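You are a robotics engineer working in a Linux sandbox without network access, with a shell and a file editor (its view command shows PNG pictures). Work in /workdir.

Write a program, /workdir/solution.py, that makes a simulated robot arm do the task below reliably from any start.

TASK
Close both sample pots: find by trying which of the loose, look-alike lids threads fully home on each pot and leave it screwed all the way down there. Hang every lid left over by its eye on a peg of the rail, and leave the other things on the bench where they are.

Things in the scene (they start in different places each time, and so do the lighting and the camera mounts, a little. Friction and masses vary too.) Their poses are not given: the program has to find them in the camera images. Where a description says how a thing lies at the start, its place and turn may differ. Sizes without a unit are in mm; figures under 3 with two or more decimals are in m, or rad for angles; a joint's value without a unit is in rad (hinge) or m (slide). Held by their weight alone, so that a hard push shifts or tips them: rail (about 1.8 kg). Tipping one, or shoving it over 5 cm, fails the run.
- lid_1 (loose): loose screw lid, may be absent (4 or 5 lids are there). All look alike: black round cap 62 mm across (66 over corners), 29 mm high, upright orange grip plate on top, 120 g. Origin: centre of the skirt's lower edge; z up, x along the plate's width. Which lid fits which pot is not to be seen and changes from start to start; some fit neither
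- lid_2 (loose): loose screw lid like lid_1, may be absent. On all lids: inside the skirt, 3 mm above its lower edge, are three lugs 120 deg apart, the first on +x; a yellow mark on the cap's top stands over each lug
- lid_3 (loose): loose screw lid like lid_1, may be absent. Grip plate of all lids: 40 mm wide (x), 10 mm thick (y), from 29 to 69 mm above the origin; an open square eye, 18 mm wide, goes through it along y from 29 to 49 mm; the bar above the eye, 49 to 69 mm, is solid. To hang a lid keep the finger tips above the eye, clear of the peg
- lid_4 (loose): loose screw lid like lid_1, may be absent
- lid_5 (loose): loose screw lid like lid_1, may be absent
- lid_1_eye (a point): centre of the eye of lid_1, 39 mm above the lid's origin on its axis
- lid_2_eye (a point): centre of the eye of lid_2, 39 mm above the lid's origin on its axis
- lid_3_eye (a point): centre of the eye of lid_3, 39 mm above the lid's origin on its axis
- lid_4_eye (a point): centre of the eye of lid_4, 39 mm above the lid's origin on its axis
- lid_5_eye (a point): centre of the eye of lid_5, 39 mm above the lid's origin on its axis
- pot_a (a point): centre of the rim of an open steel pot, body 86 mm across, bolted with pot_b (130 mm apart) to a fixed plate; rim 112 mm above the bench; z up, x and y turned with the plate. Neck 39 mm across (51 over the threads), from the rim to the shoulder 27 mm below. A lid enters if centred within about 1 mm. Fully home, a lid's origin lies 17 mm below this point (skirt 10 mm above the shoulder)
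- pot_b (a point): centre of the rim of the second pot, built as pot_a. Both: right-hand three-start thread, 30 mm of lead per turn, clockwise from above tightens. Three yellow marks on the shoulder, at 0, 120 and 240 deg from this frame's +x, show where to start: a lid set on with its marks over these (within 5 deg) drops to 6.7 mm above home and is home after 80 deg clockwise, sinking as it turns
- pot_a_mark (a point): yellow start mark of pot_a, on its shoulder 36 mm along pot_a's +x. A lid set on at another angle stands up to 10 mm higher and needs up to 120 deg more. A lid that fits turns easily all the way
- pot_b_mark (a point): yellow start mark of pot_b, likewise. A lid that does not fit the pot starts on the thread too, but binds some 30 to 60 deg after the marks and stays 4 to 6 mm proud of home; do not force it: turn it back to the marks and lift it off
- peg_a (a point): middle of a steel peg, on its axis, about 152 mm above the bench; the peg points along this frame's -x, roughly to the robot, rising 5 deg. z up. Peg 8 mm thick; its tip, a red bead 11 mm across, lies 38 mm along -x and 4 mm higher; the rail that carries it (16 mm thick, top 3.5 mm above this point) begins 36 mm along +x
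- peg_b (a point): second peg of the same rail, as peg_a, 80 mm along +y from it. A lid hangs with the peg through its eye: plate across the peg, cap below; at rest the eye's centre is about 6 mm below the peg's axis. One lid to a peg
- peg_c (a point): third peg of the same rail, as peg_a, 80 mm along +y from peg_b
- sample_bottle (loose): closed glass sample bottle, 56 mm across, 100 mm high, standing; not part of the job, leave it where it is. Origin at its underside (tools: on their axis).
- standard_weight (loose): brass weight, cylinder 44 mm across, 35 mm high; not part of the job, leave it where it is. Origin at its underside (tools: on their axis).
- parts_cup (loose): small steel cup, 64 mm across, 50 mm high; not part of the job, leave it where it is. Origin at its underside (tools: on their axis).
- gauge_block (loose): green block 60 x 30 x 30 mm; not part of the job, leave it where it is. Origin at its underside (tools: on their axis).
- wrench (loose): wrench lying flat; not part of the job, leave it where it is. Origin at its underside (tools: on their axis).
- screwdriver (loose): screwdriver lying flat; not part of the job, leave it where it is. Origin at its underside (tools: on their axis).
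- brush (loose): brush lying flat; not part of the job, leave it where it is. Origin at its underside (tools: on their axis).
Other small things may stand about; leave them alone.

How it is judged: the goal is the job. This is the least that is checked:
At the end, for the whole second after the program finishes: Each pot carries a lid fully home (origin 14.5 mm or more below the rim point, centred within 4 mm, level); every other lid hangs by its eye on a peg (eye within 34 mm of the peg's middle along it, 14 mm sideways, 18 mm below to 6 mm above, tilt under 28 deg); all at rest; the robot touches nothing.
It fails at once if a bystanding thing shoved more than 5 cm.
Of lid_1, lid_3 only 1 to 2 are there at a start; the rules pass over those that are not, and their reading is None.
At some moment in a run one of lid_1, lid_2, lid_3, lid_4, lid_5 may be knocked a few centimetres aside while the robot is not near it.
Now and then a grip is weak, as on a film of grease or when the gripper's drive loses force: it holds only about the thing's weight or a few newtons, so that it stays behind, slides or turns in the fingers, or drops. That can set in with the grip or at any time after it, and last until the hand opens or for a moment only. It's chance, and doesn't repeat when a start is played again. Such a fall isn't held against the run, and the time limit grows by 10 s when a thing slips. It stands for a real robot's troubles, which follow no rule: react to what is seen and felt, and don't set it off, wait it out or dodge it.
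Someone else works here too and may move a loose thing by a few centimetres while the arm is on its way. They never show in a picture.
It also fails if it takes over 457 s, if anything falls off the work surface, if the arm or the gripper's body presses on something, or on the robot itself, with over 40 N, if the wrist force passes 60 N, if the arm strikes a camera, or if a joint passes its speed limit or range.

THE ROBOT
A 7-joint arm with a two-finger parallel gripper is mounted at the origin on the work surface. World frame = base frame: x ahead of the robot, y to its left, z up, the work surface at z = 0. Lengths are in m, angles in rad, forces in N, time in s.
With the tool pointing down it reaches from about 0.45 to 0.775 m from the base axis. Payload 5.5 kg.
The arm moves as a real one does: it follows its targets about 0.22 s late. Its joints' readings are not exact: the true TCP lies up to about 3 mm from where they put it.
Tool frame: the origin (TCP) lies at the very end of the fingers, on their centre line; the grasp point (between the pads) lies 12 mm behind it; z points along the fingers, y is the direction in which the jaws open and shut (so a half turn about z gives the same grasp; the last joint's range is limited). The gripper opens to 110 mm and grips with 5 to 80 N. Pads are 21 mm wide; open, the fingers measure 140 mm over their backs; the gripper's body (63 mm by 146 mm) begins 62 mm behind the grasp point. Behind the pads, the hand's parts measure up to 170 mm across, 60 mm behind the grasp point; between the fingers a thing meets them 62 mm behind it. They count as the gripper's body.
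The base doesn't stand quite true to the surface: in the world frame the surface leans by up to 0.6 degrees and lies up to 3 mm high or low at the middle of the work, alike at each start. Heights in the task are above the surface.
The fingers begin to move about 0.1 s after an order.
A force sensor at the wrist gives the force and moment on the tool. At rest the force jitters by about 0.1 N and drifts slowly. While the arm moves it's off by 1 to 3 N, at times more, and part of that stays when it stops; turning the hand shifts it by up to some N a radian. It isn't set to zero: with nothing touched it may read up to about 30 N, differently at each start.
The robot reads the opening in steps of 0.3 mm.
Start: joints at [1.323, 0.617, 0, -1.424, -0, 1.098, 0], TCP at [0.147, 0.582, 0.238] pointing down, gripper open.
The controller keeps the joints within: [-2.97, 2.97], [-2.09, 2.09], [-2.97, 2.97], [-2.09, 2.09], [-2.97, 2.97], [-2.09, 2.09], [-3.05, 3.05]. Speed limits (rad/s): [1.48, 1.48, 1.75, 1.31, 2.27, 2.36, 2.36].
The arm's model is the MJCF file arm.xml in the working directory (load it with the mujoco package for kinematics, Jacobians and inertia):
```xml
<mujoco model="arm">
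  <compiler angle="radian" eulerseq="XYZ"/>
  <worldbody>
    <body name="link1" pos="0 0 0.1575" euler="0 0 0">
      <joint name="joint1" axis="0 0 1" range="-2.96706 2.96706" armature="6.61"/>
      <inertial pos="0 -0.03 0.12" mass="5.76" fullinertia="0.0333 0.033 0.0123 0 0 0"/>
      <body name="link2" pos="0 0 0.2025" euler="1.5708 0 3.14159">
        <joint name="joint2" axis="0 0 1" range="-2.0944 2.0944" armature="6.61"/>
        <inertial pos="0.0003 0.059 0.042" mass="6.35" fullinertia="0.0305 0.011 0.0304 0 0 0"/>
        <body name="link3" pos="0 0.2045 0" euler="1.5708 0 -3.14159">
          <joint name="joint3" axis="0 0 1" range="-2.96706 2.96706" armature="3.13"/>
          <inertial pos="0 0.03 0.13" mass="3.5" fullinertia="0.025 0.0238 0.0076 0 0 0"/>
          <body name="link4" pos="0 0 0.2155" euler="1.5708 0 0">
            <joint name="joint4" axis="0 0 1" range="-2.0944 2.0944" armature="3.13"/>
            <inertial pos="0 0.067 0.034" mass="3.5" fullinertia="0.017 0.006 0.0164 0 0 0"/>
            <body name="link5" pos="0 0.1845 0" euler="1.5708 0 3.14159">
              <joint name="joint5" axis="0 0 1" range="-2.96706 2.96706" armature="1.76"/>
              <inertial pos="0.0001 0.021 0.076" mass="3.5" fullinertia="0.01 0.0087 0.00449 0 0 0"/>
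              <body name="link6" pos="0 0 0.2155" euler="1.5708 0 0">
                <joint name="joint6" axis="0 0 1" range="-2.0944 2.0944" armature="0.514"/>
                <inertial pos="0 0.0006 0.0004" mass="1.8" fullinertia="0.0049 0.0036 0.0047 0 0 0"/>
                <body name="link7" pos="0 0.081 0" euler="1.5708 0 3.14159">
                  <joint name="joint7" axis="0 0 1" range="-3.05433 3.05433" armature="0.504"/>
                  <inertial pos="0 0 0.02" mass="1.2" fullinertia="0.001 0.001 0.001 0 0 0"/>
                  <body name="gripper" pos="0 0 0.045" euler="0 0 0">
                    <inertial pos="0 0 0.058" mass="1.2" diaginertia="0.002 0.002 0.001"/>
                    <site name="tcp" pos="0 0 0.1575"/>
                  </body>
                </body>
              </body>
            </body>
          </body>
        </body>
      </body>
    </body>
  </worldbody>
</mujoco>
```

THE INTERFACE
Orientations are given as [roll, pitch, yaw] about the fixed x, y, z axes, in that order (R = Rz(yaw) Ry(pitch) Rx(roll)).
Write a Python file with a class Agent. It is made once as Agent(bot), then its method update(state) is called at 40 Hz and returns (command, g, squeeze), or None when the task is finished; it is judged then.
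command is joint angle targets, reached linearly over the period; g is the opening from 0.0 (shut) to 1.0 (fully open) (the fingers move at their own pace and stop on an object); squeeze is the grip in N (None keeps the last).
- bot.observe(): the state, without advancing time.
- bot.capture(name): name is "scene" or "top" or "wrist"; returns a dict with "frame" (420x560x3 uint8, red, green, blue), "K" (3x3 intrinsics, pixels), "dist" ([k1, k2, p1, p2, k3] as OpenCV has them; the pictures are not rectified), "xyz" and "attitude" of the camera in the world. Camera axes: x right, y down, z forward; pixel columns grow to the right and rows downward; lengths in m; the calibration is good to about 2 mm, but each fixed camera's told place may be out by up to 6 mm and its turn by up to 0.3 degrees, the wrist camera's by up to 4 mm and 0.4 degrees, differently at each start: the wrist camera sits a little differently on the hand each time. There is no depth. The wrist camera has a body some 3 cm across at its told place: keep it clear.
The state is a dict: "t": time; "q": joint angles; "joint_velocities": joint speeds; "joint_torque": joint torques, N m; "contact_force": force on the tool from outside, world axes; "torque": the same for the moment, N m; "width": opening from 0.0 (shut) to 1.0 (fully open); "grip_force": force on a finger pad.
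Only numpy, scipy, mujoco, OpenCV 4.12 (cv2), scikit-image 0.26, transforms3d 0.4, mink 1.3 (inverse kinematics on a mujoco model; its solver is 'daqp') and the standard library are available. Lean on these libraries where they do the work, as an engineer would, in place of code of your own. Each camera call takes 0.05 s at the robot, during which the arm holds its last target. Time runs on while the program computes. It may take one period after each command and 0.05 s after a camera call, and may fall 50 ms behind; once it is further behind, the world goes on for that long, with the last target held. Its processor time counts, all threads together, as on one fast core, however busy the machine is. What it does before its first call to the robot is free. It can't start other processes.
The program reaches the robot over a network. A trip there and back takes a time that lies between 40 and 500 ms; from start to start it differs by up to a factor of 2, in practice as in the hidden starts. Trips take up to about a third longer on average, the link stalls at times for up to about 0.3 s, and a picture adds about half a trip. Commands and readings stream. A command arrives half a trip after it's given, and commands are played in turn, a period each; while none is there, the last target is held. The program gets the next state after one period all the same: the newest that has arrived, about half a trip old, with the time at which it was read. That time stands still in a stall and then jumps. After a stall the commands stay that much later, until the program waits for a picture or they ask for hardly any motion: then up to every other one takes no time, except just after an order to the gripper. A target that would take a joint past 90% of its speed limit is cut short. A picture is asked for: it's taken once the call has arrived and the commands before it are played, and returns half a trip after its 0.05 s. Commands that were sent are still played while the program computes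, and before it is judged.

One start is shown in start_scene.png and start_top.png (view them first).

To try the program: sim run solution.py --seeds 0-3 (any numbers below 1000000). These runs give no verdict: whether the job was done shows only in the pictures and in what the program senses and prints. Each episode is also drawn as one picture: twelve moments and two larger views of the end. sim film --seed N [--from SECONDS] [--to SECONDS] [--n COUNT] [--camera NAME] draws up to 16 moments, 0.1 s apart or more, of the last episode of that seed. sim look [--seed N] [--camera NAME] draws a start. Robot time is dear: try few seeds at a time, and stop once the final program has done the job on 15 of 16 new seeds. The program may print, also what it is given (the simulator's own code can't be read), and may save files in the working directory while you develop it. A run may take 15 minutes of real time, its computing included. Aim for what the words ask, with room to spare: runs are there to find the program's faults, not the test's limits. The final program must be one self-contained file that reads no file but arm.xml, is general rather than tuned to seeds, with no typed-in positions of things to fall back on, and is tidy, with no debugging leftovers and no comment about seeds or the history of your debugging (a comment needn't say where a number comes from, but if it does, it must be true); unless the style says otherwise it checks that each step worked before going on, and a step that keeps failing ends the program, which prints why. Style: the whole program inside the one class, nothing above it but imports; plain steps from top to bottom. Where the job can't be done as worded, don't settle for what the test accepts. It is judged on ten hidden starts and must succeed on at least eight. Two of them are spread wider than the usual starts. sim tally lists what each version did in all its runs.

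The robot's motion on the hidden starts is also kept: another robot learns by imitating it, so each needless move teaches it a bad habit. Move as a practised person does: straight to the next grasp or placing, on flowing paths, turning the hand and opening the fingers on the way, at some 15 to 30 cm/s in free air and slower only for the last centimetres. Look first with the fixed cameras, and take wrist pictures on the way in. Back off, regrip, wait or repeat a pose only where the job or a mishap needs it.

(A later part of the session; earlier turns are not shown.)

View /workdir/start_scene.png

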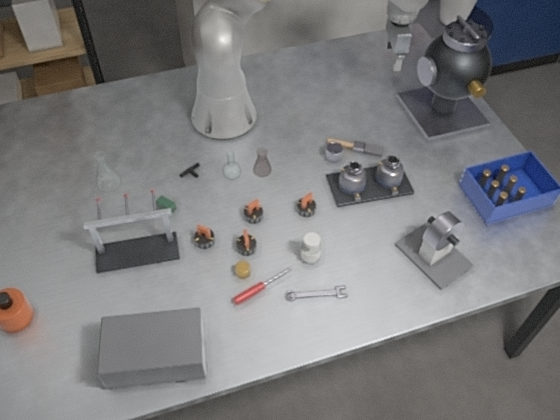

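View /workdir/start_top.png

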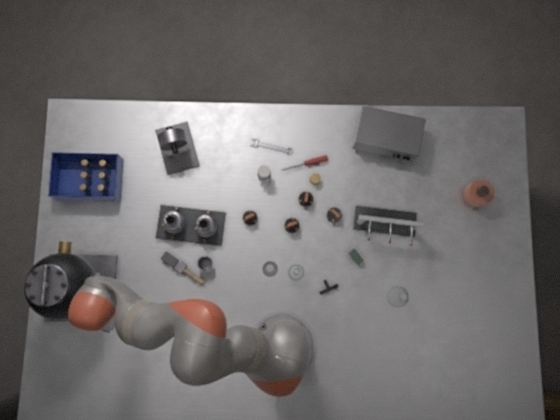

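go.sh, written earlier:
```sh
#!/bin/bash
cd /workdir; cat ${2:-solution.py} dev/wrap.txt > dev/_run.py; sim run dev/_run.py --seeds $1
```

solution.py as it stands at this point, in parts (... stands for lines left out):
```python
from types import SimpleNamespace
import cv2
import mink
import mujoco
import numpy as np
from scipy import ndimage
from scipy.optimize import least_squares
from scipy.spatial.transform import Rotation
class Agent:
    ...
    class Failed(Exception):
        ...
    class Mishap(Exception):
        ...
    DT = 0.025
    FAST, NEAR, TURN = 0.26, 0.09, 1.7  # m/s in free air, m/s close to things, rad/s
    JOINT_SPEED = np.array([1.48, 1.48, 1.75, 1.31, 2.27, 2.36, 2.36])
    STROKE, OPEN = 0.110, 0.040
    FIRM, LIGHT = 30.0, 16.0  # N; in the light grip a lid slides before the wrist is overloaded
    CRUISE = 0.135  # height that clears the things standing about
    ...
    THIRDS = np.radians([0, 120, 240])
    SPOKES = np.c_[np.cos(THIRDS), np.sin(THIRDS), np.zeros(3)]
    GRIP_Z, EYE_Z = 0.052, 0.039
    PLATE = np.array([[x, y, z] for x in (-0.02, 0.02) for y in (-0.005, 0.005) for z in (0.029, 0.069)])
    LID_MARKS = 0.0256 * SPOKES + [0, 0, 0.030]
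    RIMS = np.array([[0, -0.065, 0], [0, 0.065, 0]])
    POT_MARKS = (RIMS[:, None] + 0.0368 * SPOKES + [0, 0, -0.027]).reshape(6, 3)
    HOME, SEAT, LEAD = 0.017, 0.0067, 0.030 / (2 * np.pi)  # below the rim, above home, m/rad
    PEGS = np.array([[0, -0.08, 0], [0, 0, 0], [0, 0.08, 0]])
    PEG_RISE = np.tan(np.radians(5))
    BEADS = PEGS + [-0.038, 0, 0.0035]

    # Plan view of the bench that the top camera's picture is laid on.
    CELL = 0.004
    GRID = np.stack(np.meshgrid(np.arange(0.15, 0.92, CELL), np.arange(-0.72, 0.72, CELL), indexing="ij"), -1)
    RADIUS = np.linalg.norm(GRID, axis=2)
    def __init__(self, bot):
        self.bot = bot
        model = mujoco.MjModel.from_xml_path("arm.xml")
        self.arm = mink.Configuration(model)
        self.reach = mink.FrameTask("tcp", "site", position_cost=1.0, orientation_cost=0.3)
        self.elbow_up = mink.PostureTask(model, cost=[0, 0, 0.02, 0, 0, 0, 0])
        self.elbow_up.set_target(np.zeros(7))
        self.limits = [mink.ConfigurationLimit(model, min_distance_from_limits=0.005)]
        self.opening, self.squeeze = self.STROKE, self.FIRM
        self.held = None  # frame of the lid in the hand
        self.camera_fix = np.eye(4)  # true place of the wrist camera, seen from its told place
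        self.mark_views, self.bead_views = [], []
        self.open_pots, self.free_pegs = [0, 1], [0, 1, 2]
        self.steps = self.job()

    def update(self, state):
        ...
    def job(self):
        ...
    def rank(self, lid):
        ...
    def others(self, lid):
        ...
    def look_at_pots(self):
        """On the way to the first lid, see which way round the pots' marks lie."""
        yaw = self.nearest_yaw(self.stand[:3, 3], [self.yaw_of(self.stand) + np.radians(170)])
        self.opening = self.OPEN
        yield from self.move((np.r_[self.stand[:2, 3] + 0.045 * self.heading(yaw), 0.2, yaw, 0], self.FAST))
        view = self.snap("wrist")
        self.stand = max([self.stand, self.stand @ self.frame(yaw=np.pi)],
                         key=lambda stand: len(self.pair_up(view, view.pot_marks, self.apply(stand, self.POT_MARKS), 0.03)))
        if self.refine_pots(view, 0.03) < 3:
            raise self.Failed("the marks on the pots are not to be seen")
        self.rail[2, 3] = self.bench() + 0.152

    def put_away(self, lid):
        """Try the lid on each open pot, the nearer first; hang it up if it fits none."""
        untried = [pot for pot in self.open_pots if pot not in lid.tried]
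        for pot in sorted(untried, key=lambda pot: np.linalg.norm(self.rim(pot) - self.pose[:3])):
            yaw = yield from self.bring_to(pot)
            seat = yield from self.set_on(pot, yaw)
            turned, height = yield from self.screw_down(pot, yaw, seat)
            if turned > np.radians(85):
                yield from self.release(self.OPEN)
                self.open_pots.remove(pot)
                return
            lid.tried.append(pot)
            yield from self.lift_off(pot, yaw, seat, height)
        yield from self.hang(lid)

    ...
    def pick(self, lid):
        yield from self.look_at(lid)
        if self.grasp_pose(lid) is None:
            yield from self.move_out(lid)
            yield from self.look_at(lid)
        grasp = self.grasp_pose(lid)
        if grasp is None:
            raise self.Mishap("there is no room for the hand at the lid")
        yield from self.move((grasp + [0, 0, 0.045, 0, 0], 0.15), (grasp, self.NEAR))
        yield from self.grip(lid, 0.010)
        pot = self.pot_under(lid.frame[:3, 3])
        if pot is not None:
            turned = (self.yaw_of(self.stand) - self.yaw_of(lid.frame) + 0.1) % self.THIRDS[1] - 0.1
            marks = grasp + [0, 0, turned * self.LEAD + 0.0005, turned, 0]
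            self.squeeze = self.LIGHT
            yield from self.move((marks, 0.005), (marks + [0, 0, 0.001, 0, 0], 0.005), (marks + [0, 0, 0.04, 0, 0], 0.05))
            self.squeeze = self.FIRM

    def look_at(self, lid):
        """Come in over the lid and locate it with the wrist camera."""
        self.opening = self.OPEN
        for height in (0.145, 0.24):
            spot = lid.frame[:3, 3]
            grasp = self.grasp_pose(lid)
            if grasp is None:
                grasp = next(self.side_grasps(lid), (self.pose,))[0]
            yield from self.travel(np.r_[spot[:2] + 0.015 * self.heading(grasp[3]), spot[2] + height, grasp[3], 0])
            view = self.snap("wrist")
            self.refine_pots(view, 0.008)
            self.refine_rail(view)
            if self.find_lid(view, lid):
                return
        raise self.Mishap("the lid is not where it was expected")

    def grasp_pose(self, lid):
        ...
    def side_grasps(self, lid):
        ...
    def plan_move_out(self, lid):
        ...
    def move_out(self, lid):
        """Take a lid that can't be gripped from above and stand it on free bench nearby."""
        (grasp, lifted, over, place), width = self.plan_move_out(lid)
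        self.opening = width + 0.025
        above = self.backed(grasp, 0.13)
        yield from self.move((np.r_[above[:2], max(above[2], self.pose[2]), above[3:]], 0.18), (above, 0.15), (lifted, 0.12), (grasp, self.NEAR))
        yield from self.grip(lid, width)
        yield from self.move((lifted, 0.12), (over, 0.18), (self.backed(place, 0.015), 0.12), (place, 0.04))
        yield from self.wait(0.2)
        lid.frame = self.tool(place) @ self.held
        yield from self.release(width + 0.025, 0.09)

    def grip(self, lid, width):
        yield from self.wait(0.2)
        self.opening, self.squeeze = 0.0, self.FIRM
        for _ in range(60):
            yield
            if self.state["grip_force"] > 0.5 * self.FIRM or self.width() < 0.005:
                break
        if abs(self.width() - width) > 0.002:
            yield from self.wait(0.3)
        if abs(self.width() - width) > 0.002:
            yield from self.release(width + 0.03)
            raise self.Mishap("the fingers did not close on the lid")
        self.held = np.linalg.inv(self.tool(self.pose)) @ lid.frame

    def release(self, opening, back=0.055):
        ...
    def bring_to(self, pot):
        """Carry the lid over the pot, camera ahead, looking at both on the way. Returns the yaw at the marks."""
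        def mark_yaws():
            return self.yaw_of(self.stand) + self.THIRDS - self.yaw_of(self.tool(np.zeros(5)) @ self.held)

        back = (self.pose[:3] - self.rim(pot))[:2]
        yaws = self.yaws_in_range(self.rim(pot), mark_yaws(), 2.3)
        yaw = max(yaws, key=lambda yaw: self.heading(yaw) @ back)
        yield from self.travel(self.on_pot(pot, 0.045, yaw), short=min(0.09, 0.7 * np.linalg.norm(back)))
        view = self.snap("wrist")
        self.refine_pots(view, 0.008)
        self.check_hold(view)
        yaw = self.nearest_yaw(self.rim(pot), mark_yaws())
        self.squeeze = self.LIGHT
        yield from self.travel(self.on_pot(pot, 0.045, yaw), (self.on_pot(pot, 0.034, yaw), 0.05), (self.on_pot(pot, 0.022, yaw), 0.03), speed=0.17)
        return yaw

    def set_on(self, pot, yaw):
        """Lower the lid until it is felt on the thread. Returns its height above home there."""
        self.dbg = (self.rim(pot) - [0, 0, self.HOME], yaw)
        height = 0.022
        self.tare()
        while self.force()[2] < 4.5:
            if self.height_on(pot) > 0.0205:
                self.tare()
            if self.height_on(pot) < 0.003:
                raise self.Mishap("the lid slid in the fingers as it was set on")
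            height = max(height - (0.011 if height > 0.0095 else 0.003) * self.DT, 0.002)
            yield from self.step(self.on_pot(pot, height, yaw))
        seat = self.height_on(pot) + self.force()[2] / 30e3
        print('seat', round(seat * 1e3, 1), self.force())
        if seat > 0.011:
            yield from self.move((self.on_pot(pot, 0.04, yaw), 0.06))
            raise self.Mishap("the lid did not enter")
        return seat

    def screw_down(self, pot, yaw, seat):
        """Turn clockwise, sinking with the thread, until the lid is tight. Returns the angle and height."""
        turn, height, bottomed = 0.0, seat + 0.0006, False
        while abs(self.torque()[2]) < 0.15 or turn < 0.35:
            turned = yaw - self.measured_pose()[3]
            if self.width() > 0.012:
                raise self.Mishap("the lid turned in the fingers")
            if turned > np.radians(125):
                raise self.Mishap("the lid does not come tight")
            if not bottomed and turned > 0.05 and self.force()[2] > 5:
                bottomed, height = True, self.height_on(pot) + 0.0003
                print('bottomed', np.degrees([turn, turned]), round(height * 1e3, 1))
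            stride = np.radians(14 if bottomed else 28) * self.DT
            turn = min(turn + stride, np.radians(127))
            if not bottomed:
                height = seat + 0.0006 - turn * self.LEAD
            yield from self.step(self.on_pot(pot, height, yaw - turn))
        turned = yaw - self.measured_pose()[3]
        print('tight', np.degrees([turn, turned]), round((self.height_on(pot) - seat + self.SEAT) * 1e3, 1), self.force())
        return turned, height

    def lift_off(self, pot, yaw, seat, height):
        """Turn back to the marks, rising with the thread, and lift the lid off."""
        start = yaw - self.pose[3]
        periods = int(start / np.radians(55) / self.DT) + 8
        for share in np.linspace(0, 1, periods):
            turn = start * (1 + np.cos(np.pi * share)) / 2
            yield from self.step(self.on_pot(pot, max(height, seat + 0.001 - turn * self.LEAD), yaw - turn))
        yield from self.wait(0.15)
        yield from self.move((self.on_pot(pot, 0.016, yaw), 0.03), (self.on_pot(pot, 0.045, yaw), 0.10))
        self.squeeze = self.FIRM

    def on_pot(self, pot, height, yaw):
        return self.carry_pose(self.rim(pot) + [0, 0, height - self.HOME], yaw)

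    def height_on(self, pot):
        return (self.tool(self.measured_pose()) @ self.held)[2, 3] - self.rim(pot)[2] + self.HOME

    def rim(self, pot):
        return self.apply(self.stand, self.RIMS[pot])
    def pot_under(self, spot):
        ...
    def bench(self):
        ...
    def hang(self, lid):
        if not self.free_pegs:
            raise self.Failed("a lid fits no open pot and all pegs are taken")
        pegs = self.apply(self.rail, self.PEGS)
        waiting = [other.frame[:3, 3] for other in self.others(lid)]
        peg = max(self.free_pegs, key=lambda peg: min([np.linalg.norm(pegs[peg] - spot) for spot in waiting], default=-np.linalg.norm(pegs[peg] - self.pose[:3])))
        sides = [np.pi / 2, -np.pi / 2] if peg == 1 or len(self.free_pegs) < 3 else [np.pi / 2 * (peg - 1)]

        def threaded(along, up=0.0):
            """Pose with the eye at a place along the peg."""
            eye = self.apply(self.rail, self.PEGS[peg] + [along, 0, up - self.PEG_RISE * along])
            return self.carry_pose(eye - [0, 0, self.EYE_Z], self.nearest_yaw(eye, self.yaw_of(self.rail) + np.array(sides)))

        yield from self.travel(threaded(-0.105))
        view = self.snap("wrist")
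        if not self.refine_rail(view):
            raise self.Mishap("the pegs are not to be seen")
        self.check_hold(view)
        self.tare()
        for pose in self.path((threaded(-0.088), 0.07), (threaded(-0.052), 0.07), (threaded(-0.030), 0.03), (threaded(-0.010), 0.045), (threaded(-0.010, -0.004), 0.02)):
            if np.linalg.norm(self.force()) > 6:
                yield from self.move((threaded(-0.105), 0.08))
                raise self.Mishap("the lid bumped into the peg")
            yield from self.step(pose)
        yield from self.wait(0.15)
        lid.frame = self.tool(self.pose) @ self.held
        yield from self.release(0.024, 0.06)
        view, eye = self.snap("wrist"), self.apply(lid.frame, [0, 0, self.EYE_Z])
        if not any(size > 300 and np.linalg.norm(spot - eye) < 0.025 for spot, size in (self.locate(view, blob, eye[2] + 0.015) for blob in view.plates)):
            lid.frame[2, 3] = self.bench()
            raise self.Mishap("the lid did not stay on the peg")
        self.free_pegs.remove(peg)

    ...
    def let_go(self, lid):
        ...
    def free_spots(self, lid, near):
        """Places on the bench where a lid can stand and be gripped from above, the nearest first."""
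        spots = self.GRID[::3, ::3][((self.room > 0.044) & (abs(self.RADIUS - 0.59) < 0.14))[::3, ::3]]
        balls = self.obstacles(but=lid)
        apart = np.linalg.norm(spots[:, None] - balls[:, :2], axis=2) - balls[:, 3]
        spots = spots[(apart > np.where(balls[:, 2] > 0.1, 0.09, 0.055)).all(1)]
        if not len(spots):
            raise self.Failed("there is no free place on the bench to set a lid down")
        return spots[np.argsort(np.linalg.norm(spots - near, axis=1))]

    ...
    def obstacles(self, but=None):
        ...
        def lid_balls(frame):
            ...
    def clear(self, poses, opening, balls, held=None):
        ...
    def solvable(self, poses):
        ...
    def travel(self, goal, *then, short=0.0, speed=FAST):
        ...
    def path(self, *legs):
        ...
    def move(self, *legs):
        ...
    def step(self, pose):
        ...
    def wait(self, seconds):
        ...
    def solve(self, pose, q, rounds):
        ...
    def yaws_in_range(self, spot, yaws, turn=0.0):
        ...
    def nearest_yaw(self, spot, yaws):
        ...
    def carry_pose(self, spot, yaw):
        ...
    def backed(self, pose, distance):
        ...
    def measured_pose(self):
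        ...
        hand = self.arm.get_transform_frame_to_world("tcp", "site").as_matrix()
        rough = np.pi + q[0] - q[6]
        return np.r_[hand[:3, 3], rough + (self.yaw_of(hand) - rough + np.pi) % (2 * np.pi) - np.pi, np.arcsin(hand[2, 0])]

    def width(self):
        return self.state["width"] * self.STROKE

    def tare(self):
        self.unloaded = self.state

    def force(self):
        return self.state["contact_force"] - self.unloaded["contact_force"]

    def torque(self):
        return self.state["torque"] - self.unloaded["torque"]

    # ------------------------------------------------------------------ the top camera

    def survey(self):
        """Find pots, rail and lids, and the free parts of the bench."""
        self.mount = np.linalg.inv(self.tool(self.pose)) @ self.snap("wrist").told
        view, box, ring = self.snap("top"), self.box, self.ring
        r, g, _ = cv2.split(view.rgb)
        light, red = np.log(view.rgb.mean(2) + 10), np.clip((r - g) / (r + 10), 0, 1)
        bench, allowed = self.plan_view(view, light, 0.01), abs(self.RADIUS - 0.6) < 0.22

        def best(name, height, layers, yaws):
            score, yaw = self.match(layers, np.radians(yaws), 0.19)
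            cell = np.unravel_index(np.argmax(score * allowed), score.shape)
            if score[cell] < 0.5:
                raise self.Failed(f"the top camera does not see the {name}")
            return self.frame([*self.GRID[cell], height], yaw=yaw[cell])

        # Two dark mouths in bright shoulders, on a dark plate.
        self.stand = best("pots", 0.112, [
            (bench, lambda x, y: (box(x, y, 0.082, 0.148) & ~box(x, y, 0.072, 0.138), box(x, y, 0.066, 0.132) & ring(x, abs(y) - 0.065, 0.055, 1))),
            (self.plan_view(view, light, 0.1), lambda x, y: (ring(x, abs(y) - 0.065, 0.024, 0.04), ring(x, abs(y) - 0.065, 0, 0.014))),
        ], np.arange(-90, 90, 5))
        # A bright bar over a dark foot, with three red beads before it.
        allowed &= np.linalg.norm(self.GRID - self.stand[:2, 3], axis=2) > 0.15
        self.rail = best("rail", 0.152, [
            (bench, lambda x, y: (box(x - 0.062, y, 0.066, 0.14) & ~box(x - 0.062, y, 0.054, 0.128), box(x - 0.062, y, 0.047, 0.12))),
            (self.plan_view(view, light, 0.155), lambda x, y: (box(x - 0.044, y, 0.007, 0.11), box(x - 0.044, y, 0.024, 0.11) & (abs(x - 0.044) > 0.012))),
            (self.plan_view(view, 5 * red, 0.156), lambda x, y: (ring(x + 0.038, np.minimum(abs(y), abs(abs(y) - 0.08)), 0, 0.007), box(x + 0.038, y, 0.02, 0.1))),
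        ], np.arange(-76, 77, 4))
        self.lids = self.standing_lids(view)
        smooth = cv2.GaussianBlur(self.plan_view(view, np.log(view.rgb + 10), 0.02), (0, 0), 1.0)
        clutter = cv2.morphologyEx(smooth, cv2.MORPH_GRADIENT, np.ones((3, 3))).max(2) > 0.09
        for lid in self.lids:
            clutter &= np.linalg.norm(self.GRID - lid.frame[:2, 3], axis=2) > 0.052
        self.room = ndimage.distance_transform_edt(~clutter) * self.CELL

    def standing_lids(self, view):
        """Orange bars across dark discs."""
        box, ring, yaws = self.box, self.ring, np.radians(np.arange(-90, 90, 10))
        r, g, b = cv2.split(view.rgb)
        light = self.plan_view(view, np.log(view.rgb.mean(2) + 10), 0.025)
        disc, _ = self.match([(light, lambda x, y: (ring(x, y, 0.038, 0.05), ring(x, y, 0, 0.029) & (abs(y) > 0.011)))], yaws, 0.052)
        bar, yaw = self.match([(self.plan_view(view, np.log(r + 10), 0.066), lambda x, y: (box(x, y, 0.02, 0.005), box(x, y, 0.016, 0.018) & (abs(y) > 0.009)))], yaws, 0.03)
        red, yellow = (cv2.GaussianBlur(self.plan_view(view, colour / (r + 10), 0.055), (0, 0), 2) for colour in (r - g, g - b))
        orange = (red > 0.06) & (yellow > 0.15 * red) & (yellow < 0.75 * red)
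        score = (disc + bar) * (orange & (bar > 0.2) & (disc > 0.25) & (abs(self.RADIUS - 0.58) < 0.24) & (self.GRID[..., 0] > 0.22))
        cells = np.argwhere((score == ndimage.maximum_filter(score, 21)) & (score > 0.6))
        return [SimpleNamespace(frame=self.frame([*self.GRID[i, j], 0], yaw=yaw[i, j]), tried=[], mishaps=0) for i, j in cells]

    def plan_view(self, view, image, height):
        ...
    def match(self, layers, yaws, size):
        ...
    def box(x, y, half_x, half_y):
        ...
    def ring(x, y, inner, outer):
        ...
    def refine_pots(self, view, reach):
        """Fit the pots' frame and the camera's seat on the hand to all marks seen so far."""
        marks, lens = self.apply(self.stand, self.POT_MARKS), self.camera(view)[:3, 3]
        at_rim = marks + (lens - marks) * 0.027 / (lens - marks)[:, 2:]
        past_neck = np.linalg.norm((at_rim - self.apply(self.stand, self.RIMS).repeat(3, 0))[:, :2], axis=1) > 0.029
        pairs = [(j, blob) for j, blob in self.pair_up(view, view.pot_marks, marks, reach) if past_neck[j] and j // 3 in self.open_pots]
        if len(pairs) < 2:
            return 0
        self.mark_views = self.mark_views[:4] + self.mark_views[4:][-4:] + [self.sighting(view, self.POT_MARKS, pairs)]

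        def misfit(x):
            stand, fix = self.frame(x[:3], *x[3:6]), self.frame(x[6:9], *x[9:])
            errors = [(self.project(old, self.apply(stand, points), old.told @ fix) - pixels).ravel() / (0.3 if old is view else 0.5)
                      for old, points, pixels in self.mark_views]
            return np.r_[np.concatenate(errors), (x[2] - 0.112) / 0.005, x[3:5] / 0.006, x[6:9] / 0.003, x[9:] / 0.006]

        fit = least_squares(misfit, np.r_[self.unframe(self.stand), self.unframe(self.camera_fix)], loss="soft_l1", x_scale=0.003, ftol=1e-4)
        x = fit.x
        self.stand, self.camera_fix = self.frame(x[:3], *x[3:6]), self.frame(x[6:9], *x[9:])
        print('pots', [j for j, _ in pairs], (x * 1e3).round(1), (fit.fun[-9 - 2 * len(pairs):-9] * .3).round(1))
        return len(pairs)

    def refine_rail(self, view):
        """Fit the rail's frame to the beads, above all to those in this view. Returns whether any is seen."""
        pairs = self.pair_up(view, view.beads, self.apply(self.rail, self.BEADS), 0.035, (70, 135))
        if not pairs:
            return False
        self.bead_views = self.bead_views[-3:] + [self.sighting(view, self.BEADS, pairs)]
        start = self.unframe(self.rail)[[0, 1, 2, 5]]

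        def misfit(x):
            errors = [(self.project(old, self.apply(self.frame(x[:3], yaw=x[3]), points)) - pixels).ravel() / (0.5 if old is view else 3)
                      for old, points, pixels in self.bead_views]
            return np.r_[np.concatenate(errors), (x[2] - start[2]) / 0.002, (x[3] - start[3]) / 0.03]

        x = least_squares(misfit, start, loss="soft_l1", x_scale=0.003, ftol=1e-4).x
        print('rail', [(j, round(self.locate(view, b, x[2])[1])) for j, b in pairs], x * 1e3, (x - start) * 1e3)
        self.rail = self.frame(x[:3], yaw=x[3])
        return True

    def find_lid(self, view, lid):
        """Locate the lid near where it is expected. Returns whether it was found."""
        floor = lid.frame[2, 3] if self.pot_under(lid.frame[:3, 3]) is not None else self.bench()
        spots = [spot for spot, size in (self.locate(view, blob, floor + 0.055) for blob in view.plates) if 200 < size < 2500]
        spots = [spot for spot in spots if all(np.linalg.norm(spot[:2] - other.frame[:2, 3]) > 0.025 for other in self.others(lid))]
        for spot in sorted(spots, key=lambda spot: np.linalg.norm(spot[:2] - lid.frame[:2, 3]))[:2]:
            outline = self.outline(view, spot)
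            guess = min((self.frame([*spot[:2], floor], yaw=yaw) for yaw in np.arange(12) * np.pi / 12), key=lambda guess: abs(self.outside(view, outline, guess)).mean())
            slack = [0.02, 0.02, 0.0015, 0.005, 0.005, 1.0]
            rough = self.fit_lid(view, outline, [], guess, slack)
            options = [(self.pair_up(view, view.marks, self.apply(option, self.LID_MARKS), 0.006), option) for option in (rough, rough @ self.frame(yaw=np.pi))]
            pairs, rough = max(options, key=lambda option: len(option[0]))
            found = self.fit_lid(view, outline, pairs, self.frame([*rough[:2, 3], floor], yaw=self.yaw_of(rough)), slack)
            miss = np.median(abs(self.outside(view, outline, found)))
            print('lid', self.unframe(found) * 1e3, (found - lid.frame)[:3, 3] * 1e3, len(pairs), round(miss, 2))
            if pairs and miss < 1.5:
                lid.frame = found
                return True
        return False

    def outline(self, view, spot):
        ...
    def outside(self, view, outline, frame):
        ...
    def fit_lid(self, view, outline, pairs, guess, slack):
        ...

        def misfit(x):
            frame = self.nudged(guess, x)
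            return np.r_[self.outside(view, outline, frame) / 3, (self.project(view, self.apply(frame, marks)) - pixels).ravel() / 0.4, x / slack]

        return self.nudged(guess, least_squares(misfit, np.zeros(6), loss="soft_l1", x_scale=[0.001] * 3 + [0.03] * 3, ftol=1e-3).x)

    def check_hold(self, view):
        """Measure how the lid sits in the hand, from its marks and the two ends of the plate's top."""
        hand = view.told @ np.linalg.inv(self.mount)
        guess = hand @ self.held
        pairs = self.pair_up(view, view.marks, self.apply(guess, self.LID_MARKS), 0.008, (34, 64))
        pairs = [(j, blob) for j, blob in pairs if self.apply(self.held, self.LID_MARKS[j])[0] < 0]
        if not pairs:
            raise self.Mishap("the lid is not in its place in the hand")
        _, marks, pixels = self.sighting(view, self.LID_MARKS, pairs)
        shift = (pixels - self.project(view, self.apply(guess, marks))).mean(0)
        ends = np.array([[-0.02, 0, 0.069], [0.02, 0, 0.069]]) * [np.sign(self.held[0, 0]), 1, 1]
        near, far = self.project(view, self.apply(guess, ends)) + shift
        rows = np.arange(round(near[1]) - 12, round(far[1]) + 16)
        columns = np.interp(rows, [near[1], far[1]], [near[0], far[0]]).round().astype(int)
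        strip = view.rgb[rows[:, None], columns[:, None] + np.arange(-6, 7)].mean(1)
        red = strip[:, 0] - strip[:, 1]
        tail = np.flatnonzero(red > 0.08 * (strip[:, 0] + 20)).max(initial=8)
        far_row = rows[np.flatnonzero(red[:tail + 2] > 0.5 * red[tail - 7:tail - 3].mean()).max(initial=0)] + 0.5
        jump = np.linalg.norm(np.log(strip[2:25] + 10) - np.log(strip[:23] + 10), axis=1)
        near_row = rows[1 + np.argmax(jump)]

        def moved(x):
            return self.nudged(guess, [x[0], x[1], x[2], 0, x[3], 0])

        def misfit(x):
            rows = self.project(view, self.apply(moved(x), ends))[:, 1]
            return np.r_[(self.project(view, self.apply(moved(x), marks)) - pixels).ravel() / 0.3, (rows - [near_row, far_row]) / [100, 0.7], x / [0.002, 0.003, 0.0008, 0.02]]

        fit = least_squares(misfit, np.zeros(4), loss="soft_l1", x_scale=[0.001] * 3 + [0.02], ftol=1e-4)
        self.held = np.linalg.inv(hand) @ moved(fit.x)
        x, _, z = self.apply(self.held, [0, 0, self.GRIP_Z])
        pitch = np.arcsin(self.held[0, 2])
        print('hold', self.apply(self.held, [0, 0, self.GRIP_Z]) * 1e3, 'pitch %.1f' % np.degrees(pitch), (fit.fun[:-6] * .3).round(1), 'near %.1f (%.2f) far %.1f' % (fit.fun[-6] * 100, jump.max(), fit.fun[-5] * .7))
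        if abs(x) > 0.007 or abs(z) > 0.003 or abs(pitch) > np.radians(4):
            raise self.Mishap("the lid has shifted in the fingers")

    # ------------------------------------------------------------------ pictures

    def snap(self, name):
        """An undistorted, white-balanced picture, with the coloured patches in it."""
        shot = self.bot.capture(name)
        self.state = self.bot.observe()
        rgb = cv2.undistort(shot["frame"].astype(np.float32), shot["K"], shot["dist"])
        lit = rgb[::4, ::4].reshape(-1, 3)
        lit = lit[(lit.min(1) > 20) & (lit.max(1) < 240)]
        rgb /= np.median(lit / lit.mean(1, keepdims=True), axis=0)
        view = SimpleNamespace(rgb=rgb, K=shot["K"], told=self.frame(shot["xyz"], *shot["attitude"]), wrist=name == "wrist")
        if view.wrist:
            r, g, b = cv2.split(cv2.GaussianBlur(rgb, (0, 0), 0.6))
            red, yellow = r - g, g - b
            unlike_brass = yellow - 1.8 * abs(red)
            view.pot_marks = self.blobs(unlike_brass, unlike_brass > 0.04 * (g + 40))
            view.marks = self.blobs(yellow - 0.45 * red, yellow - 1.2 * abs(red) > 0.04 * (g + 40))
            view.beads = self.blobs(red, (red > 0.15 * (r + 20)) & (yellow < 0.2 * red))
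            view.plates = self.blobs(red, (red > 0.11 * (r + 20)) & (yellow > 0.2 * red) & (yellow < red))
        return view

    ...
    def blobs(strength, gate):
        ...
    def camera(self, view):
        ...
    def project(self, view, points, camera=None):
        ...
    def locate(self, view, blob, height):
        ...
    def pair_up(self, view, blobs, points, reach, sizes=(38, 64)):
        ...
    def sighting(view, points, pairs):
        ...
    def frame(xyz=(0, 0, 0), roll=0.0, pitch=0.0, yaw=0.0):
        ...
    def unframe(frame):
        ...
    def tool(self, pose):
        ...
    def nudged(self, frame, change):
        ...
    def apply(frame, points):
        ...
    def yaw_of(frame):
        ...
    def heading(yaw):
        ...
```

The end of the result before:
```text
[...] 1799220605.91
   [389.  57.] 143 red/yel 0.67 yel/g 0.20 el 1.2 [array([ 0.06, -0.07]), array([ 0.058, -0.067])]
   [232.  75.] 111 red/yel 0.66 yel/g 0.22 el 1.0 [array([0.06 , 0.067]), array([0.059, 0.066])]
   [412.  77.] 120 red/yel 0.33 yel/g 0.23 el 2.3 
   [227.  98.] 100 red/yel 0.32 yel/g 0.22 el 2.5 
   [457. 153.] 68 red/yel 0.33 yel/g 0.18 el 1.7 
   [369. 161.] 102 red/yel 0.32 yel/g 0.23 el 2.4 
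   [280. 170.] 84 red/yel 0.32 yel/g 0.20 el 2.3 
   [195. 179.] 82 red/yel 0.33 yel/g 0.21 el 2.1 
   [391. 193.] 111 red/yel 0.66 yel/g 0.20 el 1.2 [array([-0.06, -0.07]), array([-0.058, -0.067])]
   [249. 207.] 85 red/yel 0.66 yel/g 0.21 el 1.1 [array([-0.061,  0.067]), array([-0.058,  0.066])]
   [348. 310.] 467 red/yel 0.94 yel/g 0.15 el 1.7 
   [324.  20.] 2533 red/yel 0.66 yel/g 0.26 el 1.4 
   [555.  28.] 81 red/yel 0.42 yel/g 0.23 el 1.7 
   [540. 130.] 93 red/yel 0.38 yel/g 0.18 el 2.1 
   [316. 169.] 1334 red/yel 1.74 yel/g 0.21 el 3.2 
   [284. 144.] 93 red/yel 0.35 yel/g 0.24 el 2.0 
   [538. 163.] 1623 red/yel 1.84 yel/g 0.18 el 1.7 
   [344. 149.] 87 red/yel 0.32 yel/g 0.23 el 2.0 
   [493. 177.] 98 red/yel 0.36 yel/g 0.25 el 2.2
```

```bash
cd /workdir; python - <<'E'
s=open('solution.py').read()
def rep(a,b,n=1):
    global s
    assert s.count(a)>=1,a
    s=s.replace(a,b)
def between(a,b,new):
    global s
    i=s.index(a); j=s.index(b,i); s=s[:i]+new+s[j:]
between("            unlike_brass =","            view.beads","""            yellows = self.blobs(yellow - 0.45 * red, (yellow > 0.07 * (g + 40)) & (red < 0.8 * yellow) & (red > -0.4 * yellow))
            view.marks = [blob for blob in yellows if np.linalg.cond(np.cov(blob.pixels.T)) > 2]  # oblong ones
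""")
rep("view.pot_marks","view.marks")
rep("& (yellow < red))","& (yellow < 0.85 * red))")
rep("(yellow < 0.75 * red)","(yellow < 0.85 * red)")
rep("    HOME, SEAT, LEAD","    BOLTS = np.array([[x, y, -0.087] for x in (-0.06, 0.06) for y in (-0.065, 0.065)])\n    HOME, SEAT, LEAD")
between("        self.stand = max([self.stand,","    def put_away",'''        rough = self.stand
        self.stand = max([rough, rough @ self.frame(yaw=np.pi)],
                         key=lambda stand: len(self.pair_up(view, view.marks, self.apply(stand, self.POT_MARKS), 0.035)))
        if self.refine_pots(view, 0.035) < 3:
            raise self.Failed("the marks on the pots are not to be seen")
        # The top camera is out by about the same everywhere.
        self.top_error = rough[:3, 3] - self.stand[:3, 3]
        for frame in [self.rail] + [lid.frame for lid in self.lids]:
            frame[:3, 3] -= self.top_error
        self.floor = self.floor - self.top_error[:2]

''')
rep("""        self.room = ndimage.distance_transform_edt(~clutter) * self.CELL
""","""        among_lids = np.any([np.linalg.norm(self.GRID - lid.frame[:2, 3], axis=2) < 0.13 for lid in self.lids], axis=0)
        free = (ndimage.distance_transform_edt(~clutter) * self.CELL > 0.044) & among_lids & (abs(self.RADIUS - 0.59) < 0.14)
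        self.floor = self.GRID[::3, ::3][free[::3, ::3]]
""")
rep("""        spots = self.GRID[::3, ::3][((self.room > 0.044) & (abs(self.RADIUS - 0.59) < 0.14))[::3, ::3]]
        balls = self.obstacles(but=lid)
""","""        spots, balls = self.floor, self.obstacles(but=lid)
""")
rep("""        pairs = [(j, blob) for j, blob in self.pair_up(view, view.marks, marks, reach) if past_neck[j] and j // 3 in self.open_pots]
        if len(pairs) < 2:
            return 0
        self.mark_views = self.mark_views[:4] + self.mark_views[4:][-4:] + [self.sighting(view, self.POT_MARKS, pairs)]
""","""        bolts = self.project(view, self.apply(self.stand, self.BOLTS))
        off_bolts = np.linalg.norm(self.project(view, marks)[:, None] - bolts, axis=2).min(1) > 17
        pairs = [(j, blob) for j, blob in self.pair_up(view, view.marks, marks, reach) if past_neck[j] and off_bolts[j] and j // 3 in self.open_pots]
        if len(pairs) >= 2:
            self.mark_views = self.mark_views[:4] + self.mark_views[4:][-4:] + [self.sighting(view, self.POT_MARKS, pairs)]
            self.calibrate(view)
        return len(pairs)

    def calibrate(self, view):
        \"\"\"Fit the pots' frame and the camera's seat on the hand to the marks seen so far, this view's above all.\"\"\"""")
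rep('''"""Fit the pots' frame and the camera's seat on the hand to all marks seen so far."""''','''"""Take in the pots' marks that this view shows whole. Returns their number."""''')
rep("""            return np.r_[np.concatenate(errors), (x[2] - 0.112) / 0.005,""","""            off_centre = self.apply(self.mount @ fix, np.reshape(self.gripped_bars, (-1, 3)))[:, 1]  # the jaws centre a lid
            return np.r_[np.concatenate(errors), off_centre / 0.0003, (x[2] - 0.112) / 0.005,""")
between("        print('pots', [j","    def refine_rail","        print('pots', len(self.mark_views[-1][1]), (x * 1e3).round(1), np.sqrt(np.mean(fit.fun ** 2)).round(2))\n\n")
rep("        self.mark_views, self.bead_views = [], []","        self.mark_views, self.bead_views, self.gripped_bars = [], [], []")
between("    def check_hold","    # ------------------------------------------------------------------ pictures",'''    def check_hold(self, view):
        """Measure how the lid sits in the hand, from its marks and the far end of its plate."""
        hand = view.told @ np.linalg.inv(self.mount)
        guess = hand @ self.held
        pairs = self.pair_up(view, view.marks, self.apply(guess, self.LID_MARKS), 0.008, (34, 64))
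        pairs = [(j, blob) for j, blob in pairs if self.apply(self.held, self.LID_MARKS[j])[0] < 0]  # before the fingers
        if not pairs:
            raise self.Mishap("the lid is not in its place in the hand")
        _, marks, pixels = self.sighting(view, self.LID_MARKS, pairs)
        end = [0.02 * np.sign(self.held[0, 0]), 0, 0.069]
        column, row = (self.project(view, self.apply(guess, end)) + (pixels - self.project(view, self.apply(guess, marks))).mean(0)).astype(int)
        r, g, _ = view.rgb[row - 45:row + 16, column - 6:column + 7].mean(1).T
        tail = np.flatnonzero(r - g > 0.08 * (r + 20)).max(initial=8)
        end_row = row - 45 + np.flatnonzero((r - g)[:tail + 2] > 0.5 * (r - g)[tail - 7:tail - 3].mean()).max(initial=0) + 0.5

        def moved(x):
            return self.nudged(guess, [x[0], x[1], x[2], 0, x[3], 0])

        def misfit(x):
            return np.r_[(self.project(view, self.apply(moved(x), marks)) - pixels).ravel() / 0.3,
                         (self.project(view, self.apply(moved(x), end))[1] - end_row) / 0.7, x / [0.002, 0.003, 0.0008, 0.02]]

        fit = least_squares(misfit, np.zeros(4), loss="soft_l1", x_scale=[0.001] * 3 + [0.02], ftol=1e-4)
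        seen = np.linalg.inv(self.camera(view)) @ moved(fit.x)
        self.held = self.mount @ self.camera_fix @ seen
        x, _, z = self.apply(self.held, [0, 0, self.GRIP_Z])
        pitch = np.arcsin(self.held[0, 2])
        print('hold', len(pairs), self.apply(self.held, [0, 0, self.GRIP_Z]) * 1e3, 'pitch %.1f' % np.degrees(pitch), (fit.fun[:-5] * .3).round(1), 'far %.1f' % (fit.fun[-5] * .7))
        # With one mark in sight, a slide along the fingers shows only as a pitch.
        if abs(x) > 0.007 or not -0.003 < z < 0.007 or abs(pitch) > np.radians(2.5 * len(pairs)):
            raise self.Mishap("the lid has shifted in the fingers")
        self.gripped_bars = self.gripped_bars[-2:] + [self.apply(seen, [0, 0, 0.03])]
        if self.open_pots and self.refine_pots(view, 0.008) < 2:
            self.calibrate(view)
        self.held = self.mount @ self.camera_fix @ seen

''')
rep("""        self.refine_pots(view, 0.008)
        self.check_hold(view)
""","""        self.check_hold(view)
""")
rep("""        if not self.refine_rail(view):
            raise self.Mishap("the pegs are not to be seen")
        self.check_hold(view)
""","""        self.check_hold(view)
        if not self.refine_rail(view):
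            raise self.Mishap("the pegs are not to be seen")
""")
between("            yaw = yield from self.bring_to(pot)","        yield from self.hang(lid)",'''            yaw = yield from self.bring_to(pot)
            yield from self.set_on(pot, yaw)
            if (yield from self.screw_down(pot, yaw)):
                yield from self.release(self.OPEN)
                self.open_pots.remove(pot)
                return
            lid.tried.append(pot)
            yield from self.lift_off(pot, yaw)
''')
between("    def set_on","    def on_pot",'''    def set_on(self, pot, yaw):
        """Lower the lid until it is felt on the thread."""
        self.dbg = (self.rim(pot) - [0, 0, self.HOME], yaw)
        height = 0.022
        self.tare()
        while self.force()[2] < 4.5:
            if self.height_on(pot) > 0.0205:
                self.tare()
            if self.height_on(pot) < 0.003:
                raise self.Mishap("the lid slid in the fingers as it was set on")
            height = max(height - (0.011 if height > 0.0095 else 0.003) * self.DT, 0.002)
            yield from self.step(self.on_pot(pot, height, yaw))
        proud = self.height_on(pot) + self.force()[2] / 30e3 - self.SEAT
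        print('seat', round(proud * 1e3, 1), self.force())
        if proud > 0.0045:
            yield from self.move((self.on_pot(pot, 0.04, yaw), 0.06))
            raise self.Mishap("the lid did not enter")
        self.held[2, 3] += proud  # touch tells the lid's depth in the hand better than the camera

    def screw_down(self, pot, yaw):
        """Turn clockwise, sinking with the thread, until the lid is tight. Returns whether it is home."""
        turn, turned, stop = 0.0, 0.0, None
        while abs(self.torque()[2]) < 0.15 or turned < 0.1:
            if self.width() > 0.012:
                raise self.Mishap("the lid turned in the fingers")
            if turned > np.radians(128):
                raise self.Mishap("the lid does not come tight")
            if stop is None and turned > 0.1:
                if self.force()[2] > 5:  # the lid can sink no further; only the thread's play is left to take up
                    stop = self.height_on(pot) + self.force()[2] / 30e3
                    print('bottomed', np.degrees([turn, turned]), round(stop * 1e3, 1), 'Mz', self.torque()[2].round(3), 'drift', (self.unloaded_force - f0).round(1))
                self.unloaded_force += np.clip(self.force(), -1.5 * self.DT, 1.5 * self.DT)  # the sensor drifts as the hand turns
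            if turn == 0: f0 = self.unloaded_force.copy()
            turn = min(turn + np.radians(28 if stop is None else 14) * self.DT, np.radians(130))
            yield from self.step(self.on_pot(pot, self.SEAT + 0.0006 - turn * self.LEAD if stop is None else stop, yaw - turn))
            turned = yaw - self.measured_pose()[3]
        print('tight', np.degrees([turn, turned]), round(self.height_on(pot) * 1e3, 1), self.force())
        if turned > np.radians(85) and self.height_on(pot) < 0.002:
            return True
        if turned < np.radians(75) and stop is not None and stop > 0.0025:
            return False
        raise self.Mishap("it is not clear whether the lid fits")

    def lift_off(self, pot, yaw):
        """Turn back to the marks, rising with the thread, and lift the lid off."""
        start, low = yaw - self.pose[3], self.pose[2] - self.on_pot(pot, 0, self.pose[3])[2]
        for share in np.linspace(0, 1, int(start / np.radians(55) / self.DT) + 8):
            turn = start * (1 + np.cos(np.pi * share)) / 2
            yield from self.step(self.on_pot(pot, max(low, self.SEAT + 0.001 - turn * self.LEAD), yaw - turn))
        yield from self.wait(0.15)
        yield from self.move((self.on_pot(pot, 0.016, yaw), 0.03), (self.on_pot(pot, 0.045, yaw), 0.10))
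        self.squeeze = self.FIRM

''')
between("    def tare","    # ------------------------------------------------------------------ the top",'''    def tare(self):
        self.unloaded_force, self.unloaded_torque = self.state["contact_force"].copy(), self.state["torque"].copy()

    def force(self):
        return self.state["contact_force"] - self.unloaded_force

    def torque(self):
        return self.state["torque"] - self.unloaded_torque

''')
rep("""            if grasp is None:
                grasp = next(self.side_grasps(lid), (self.pose,))[0]
            yield from self.travel(np.r_[spot[:2] + 0.015 * self.heading(grasp[3]), spot[2] + height, grasp[3], 0])
""","""            ahead = 0.015
            if grasp is None:  # stand further back, to see what is in the way as well
                grasp, ahead = next(self.side_grasps(lid), (self.pose,))[0], 0.045
            yield from self.travel(np.r_[spot[:2] + ahead * self.heading(grasp[3]), spot[2] + height, grasp[3], 0])
""")
rep("        yield from self.wait(0.2)\n        self.opening, self.squeeze = 0.0","        yield from self.wait(0.3)\n        self.opening, self.squeeze = 0.0")
open('solution.py','w').write(s)
E
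cat > dev/drop.txt <<'E'

_Plain = Agent
class Agent(_Plain):
    _rng = np.random.default_rng(); _drops = 0
    def update(s, st):
        r = super().update(st)
        if r is None: return r
        if s.held is None: s._when = s._rng.integers(25, 110); s._n = 0
        else:
            s._n += 1
            if s._drops < 7 and s._when <= s._n < s._when + 10 and 'set_on' not in str(s._w()) and 'screw' not in s._w():
                if s._n == s._when: s._drops += 1; print('DROP', st['t'], s.pose)
                return r[0], 0.12, r[2]
        return r
    def _w(s):
        g = s.steps; out = []
        while g is not None and hasattr(g, 'gi_code'): out.append(g.gi_code.co_name); g = g.gi_yieldfrom
        return '/'.join(out)
E
dev/go.sh 1,3 || dev/go.sh 1-3
```

```text
seed 1: ran (110.19 s, 0.95 s of it while the program computed)
  peaks (forces smoothed over 0.04 s; joint_speed as a share of its limit): {'wrist_N': 28.57, 'joint_speed': 0.79}; upsets: ['lid_4 knocked at 44.2 s']
  printed:
    pots 5 [499.9 346.8 110.7   0.4  -0.4 282.2   0.    0.1  -0.4  -0.3   0.5   0.1] 0.36
    rail [(1, 93), (2, 84)] [ 533.2234 -278.1444  152.1409 -324.4067] [-2.6994 -0.944   1.4095 24.6592]
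    lid [ 505.1594 -195.5395   -2.3059    0.393    -0.2281 1181.4766] [-2.7634 -6.339  -1.0373] 3 0.33
    lid [ 549.0192  -95.8383   -1.9691    0.0515   -0.3816 1183.8791] [-2.9034  1.3627 -0.6626] 3 0.18
    hold 1 [-2.2754  1.8987 -0.4652] pitch 0.9 [0.  0.1] far -0.4
    pots 2 [502.2 344.3 110.8  -1.2  -1.3 279.4   1.3  -1.2  -0.8   2.3   5.    4.8] 0.41
    seat -0.7 [0.0896 0.1833 6.0502]
    bottomed [40.6    20.8311] 5.8 Mz 0.032 drift [-0.2 -0.4  0.5]
    tight [52.5    42.4727] 5.6 [ 1.6992  0.536  -3.146 ]
    hold 1 [-4.2039  0.237  -0.9898] pitch 1.0 [ 0. -0.] far 0.1
    pots 3 [502.7 344.7 111.1  -3.7  -0.4 270.3   2.5  -1.5  -1.3   4.   -1.5  10.6] 0.56
    seat -0.1 [-0.2752 -0.3421  4.7202]
    bottomed [105.7     87.1285] 0.3 Mz 0.095 drift [-0.5 -0.1  0.4]
    tight [111.65    99.4898] -0.2 [-2.3384 -1.4134 23.695 ]
    pots 2 [502.7 344.6 111.3  -2.8  -2.2 271.6   2.2  -2.1  -1.4   1.8   0.1  10.2] 0.52
    lid [  559.4849   114.6865    -0.6782     0.9774    -0.0244 -2452.6646] [ 3.562  -0.113   0.5904] 2 0.24
    hold 2 [-1.7796  0.0457 -0.5107] pitch 0.7 [-0.1 -0.1  0.1  0.1] far -0.2
    pots 2 [502.6 344.7 111.5  -4.   -1.5 271.6   2.3  -1.9  -1.7   2.1  -0.4   9.9] 0.52
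    seat 3.4 [-0.443  -0.2883  4.6586]
    bottomed [39.2    21.7984] 5.8 Mz 0.023 drift [-0.3  0.3 -0.1]
    tight [51.45   42.8109] 5.5 [ 0.3722 -0.2187 -4.7372]
    hold 2 [-1.9634 -0.0719  2.5   ] pitch 0.5 [-0.1 -0.2  0.1  0.1] far 0.2
    pots 2 [502.6 344.7 111.4  -3.6  -1.6 271.5   2.3  -1.9  -1.5   2.3  -0.3  10.1] 0.5
    rail [(0, 96), (1, 105)] [ 535.5172 -276.6835  151.9057 -334.114 ] [ 2.2938  1.4609 -0.2352 -9.7073]
    lid [  473.6006   -34.6904    -0.7013     2.6765    -0.1413 -2048.7597] [5.6777 2.5101 0.5673] 2 0.54
    hold 2 [-1.9761 -0.0313 -0.076 ] pitch -0.2 [-0.1  0.   0.1 -0.1] far 0.2
    pots 2 [502.6 344.7 111.4  -3.5  -2.8 270.8   2.2  -1.3  -1.4   4.5  -0.4  10.9] 0.58
    seat -0.1 [-0.635  -0.6558  5.1172]
    bottomed [38.5    19.5578] 6.0 Mz 0.035 drift [-0.4 -0.3  0.3]
    tight [53.2    43.6577] 5.7 [ 1.3074  1.0482 -5.9628]
    hold 2 [-1.8123  0.0895 -0.089 ] pitch -0.3 [-0.1 -0.   0.1 -0. ] far 0.2
    pots 2 [502.6 344.7 111.4  -3.5  -2.2 271.1   2.1  -1.6  -1.5   3.4   0.   10.6] 0.52
    rail [(1, 104), (2, 100)] [ 535.342  -277.1191  152.1001 -334.4043] [-0.1753 -0.4356  0.1944 -0.2903]
    lid [ 381.6793  -94.4728   -0.8046    1.9047   -0.4051 -990.0431] [-34.2436  54.7277   0.4641] 3 0.41
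    lid [ 455.1657  -84.9176   -1.1946    0.6202    0.1002 -995.4714] [-0.7566  0.2822 -1.3851] 3 0.39
    hold 1 [-1.2739  0.1551 -0.2577] pitch 0.3 [0. 0.] far -0.2
    pots 2 [502.6 344.6 111.5  -2.8  -3.2 270.8   2.2  -1.3  -1.5   4.3  -0.1  10.8] 0.54
    seat 3.1 [-0.3332 -0.5176  5.7459]
    bottomed [105.7   88.06] 0.3 Mz 0.131 drift [-0.5 -0.6  0. ]
    tight [107.45    91.3248] -0.0 [-0.3747  0.6789  9.8962]
    Done: both pots are closed and the other lids hang on the rail.
    saved /workdir/data/run_1799220862.67.pkl t 108.4667
seed 3: ran (8.24 s, 0.79 s of it while the program computed)
  peaks (forces smoothed over 0.04 s; joint_speed as a share of its limit): {'wrist_N': 2.04, 'joint_speed': 0.36}; upsets: ['lid_1 was moved 25 mm at 4.8 s']
  printed:
    pots 5 [553.3 284.4 111.8   2.3   0.   97.6   0.    0.   -0.1   0.3   2.2   0.6] 0.43
    rail [(0, 98), (1, 84)] [ 618.7176 -266.6094  153.0413 -253.3002] [-2.611   0.9877  1.2377 25.9525]
    lid [  562.8425  -255.6694    -0.3225     1.2029     0.0321 -2398.8791] [ 5.5139  7.9276 -0.126 ] 3 0.45
    Stopped: no grasp reaches a lid that the hand can't take from above
    saved /workdir/data/run_1799220862.67.pkl t 6.3833
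seed 1 drawn, picture: /workdir/pics/film_33_1.png
seed 3 drawn, picture: /workdir/pics/film_33_3.png
2 run
```

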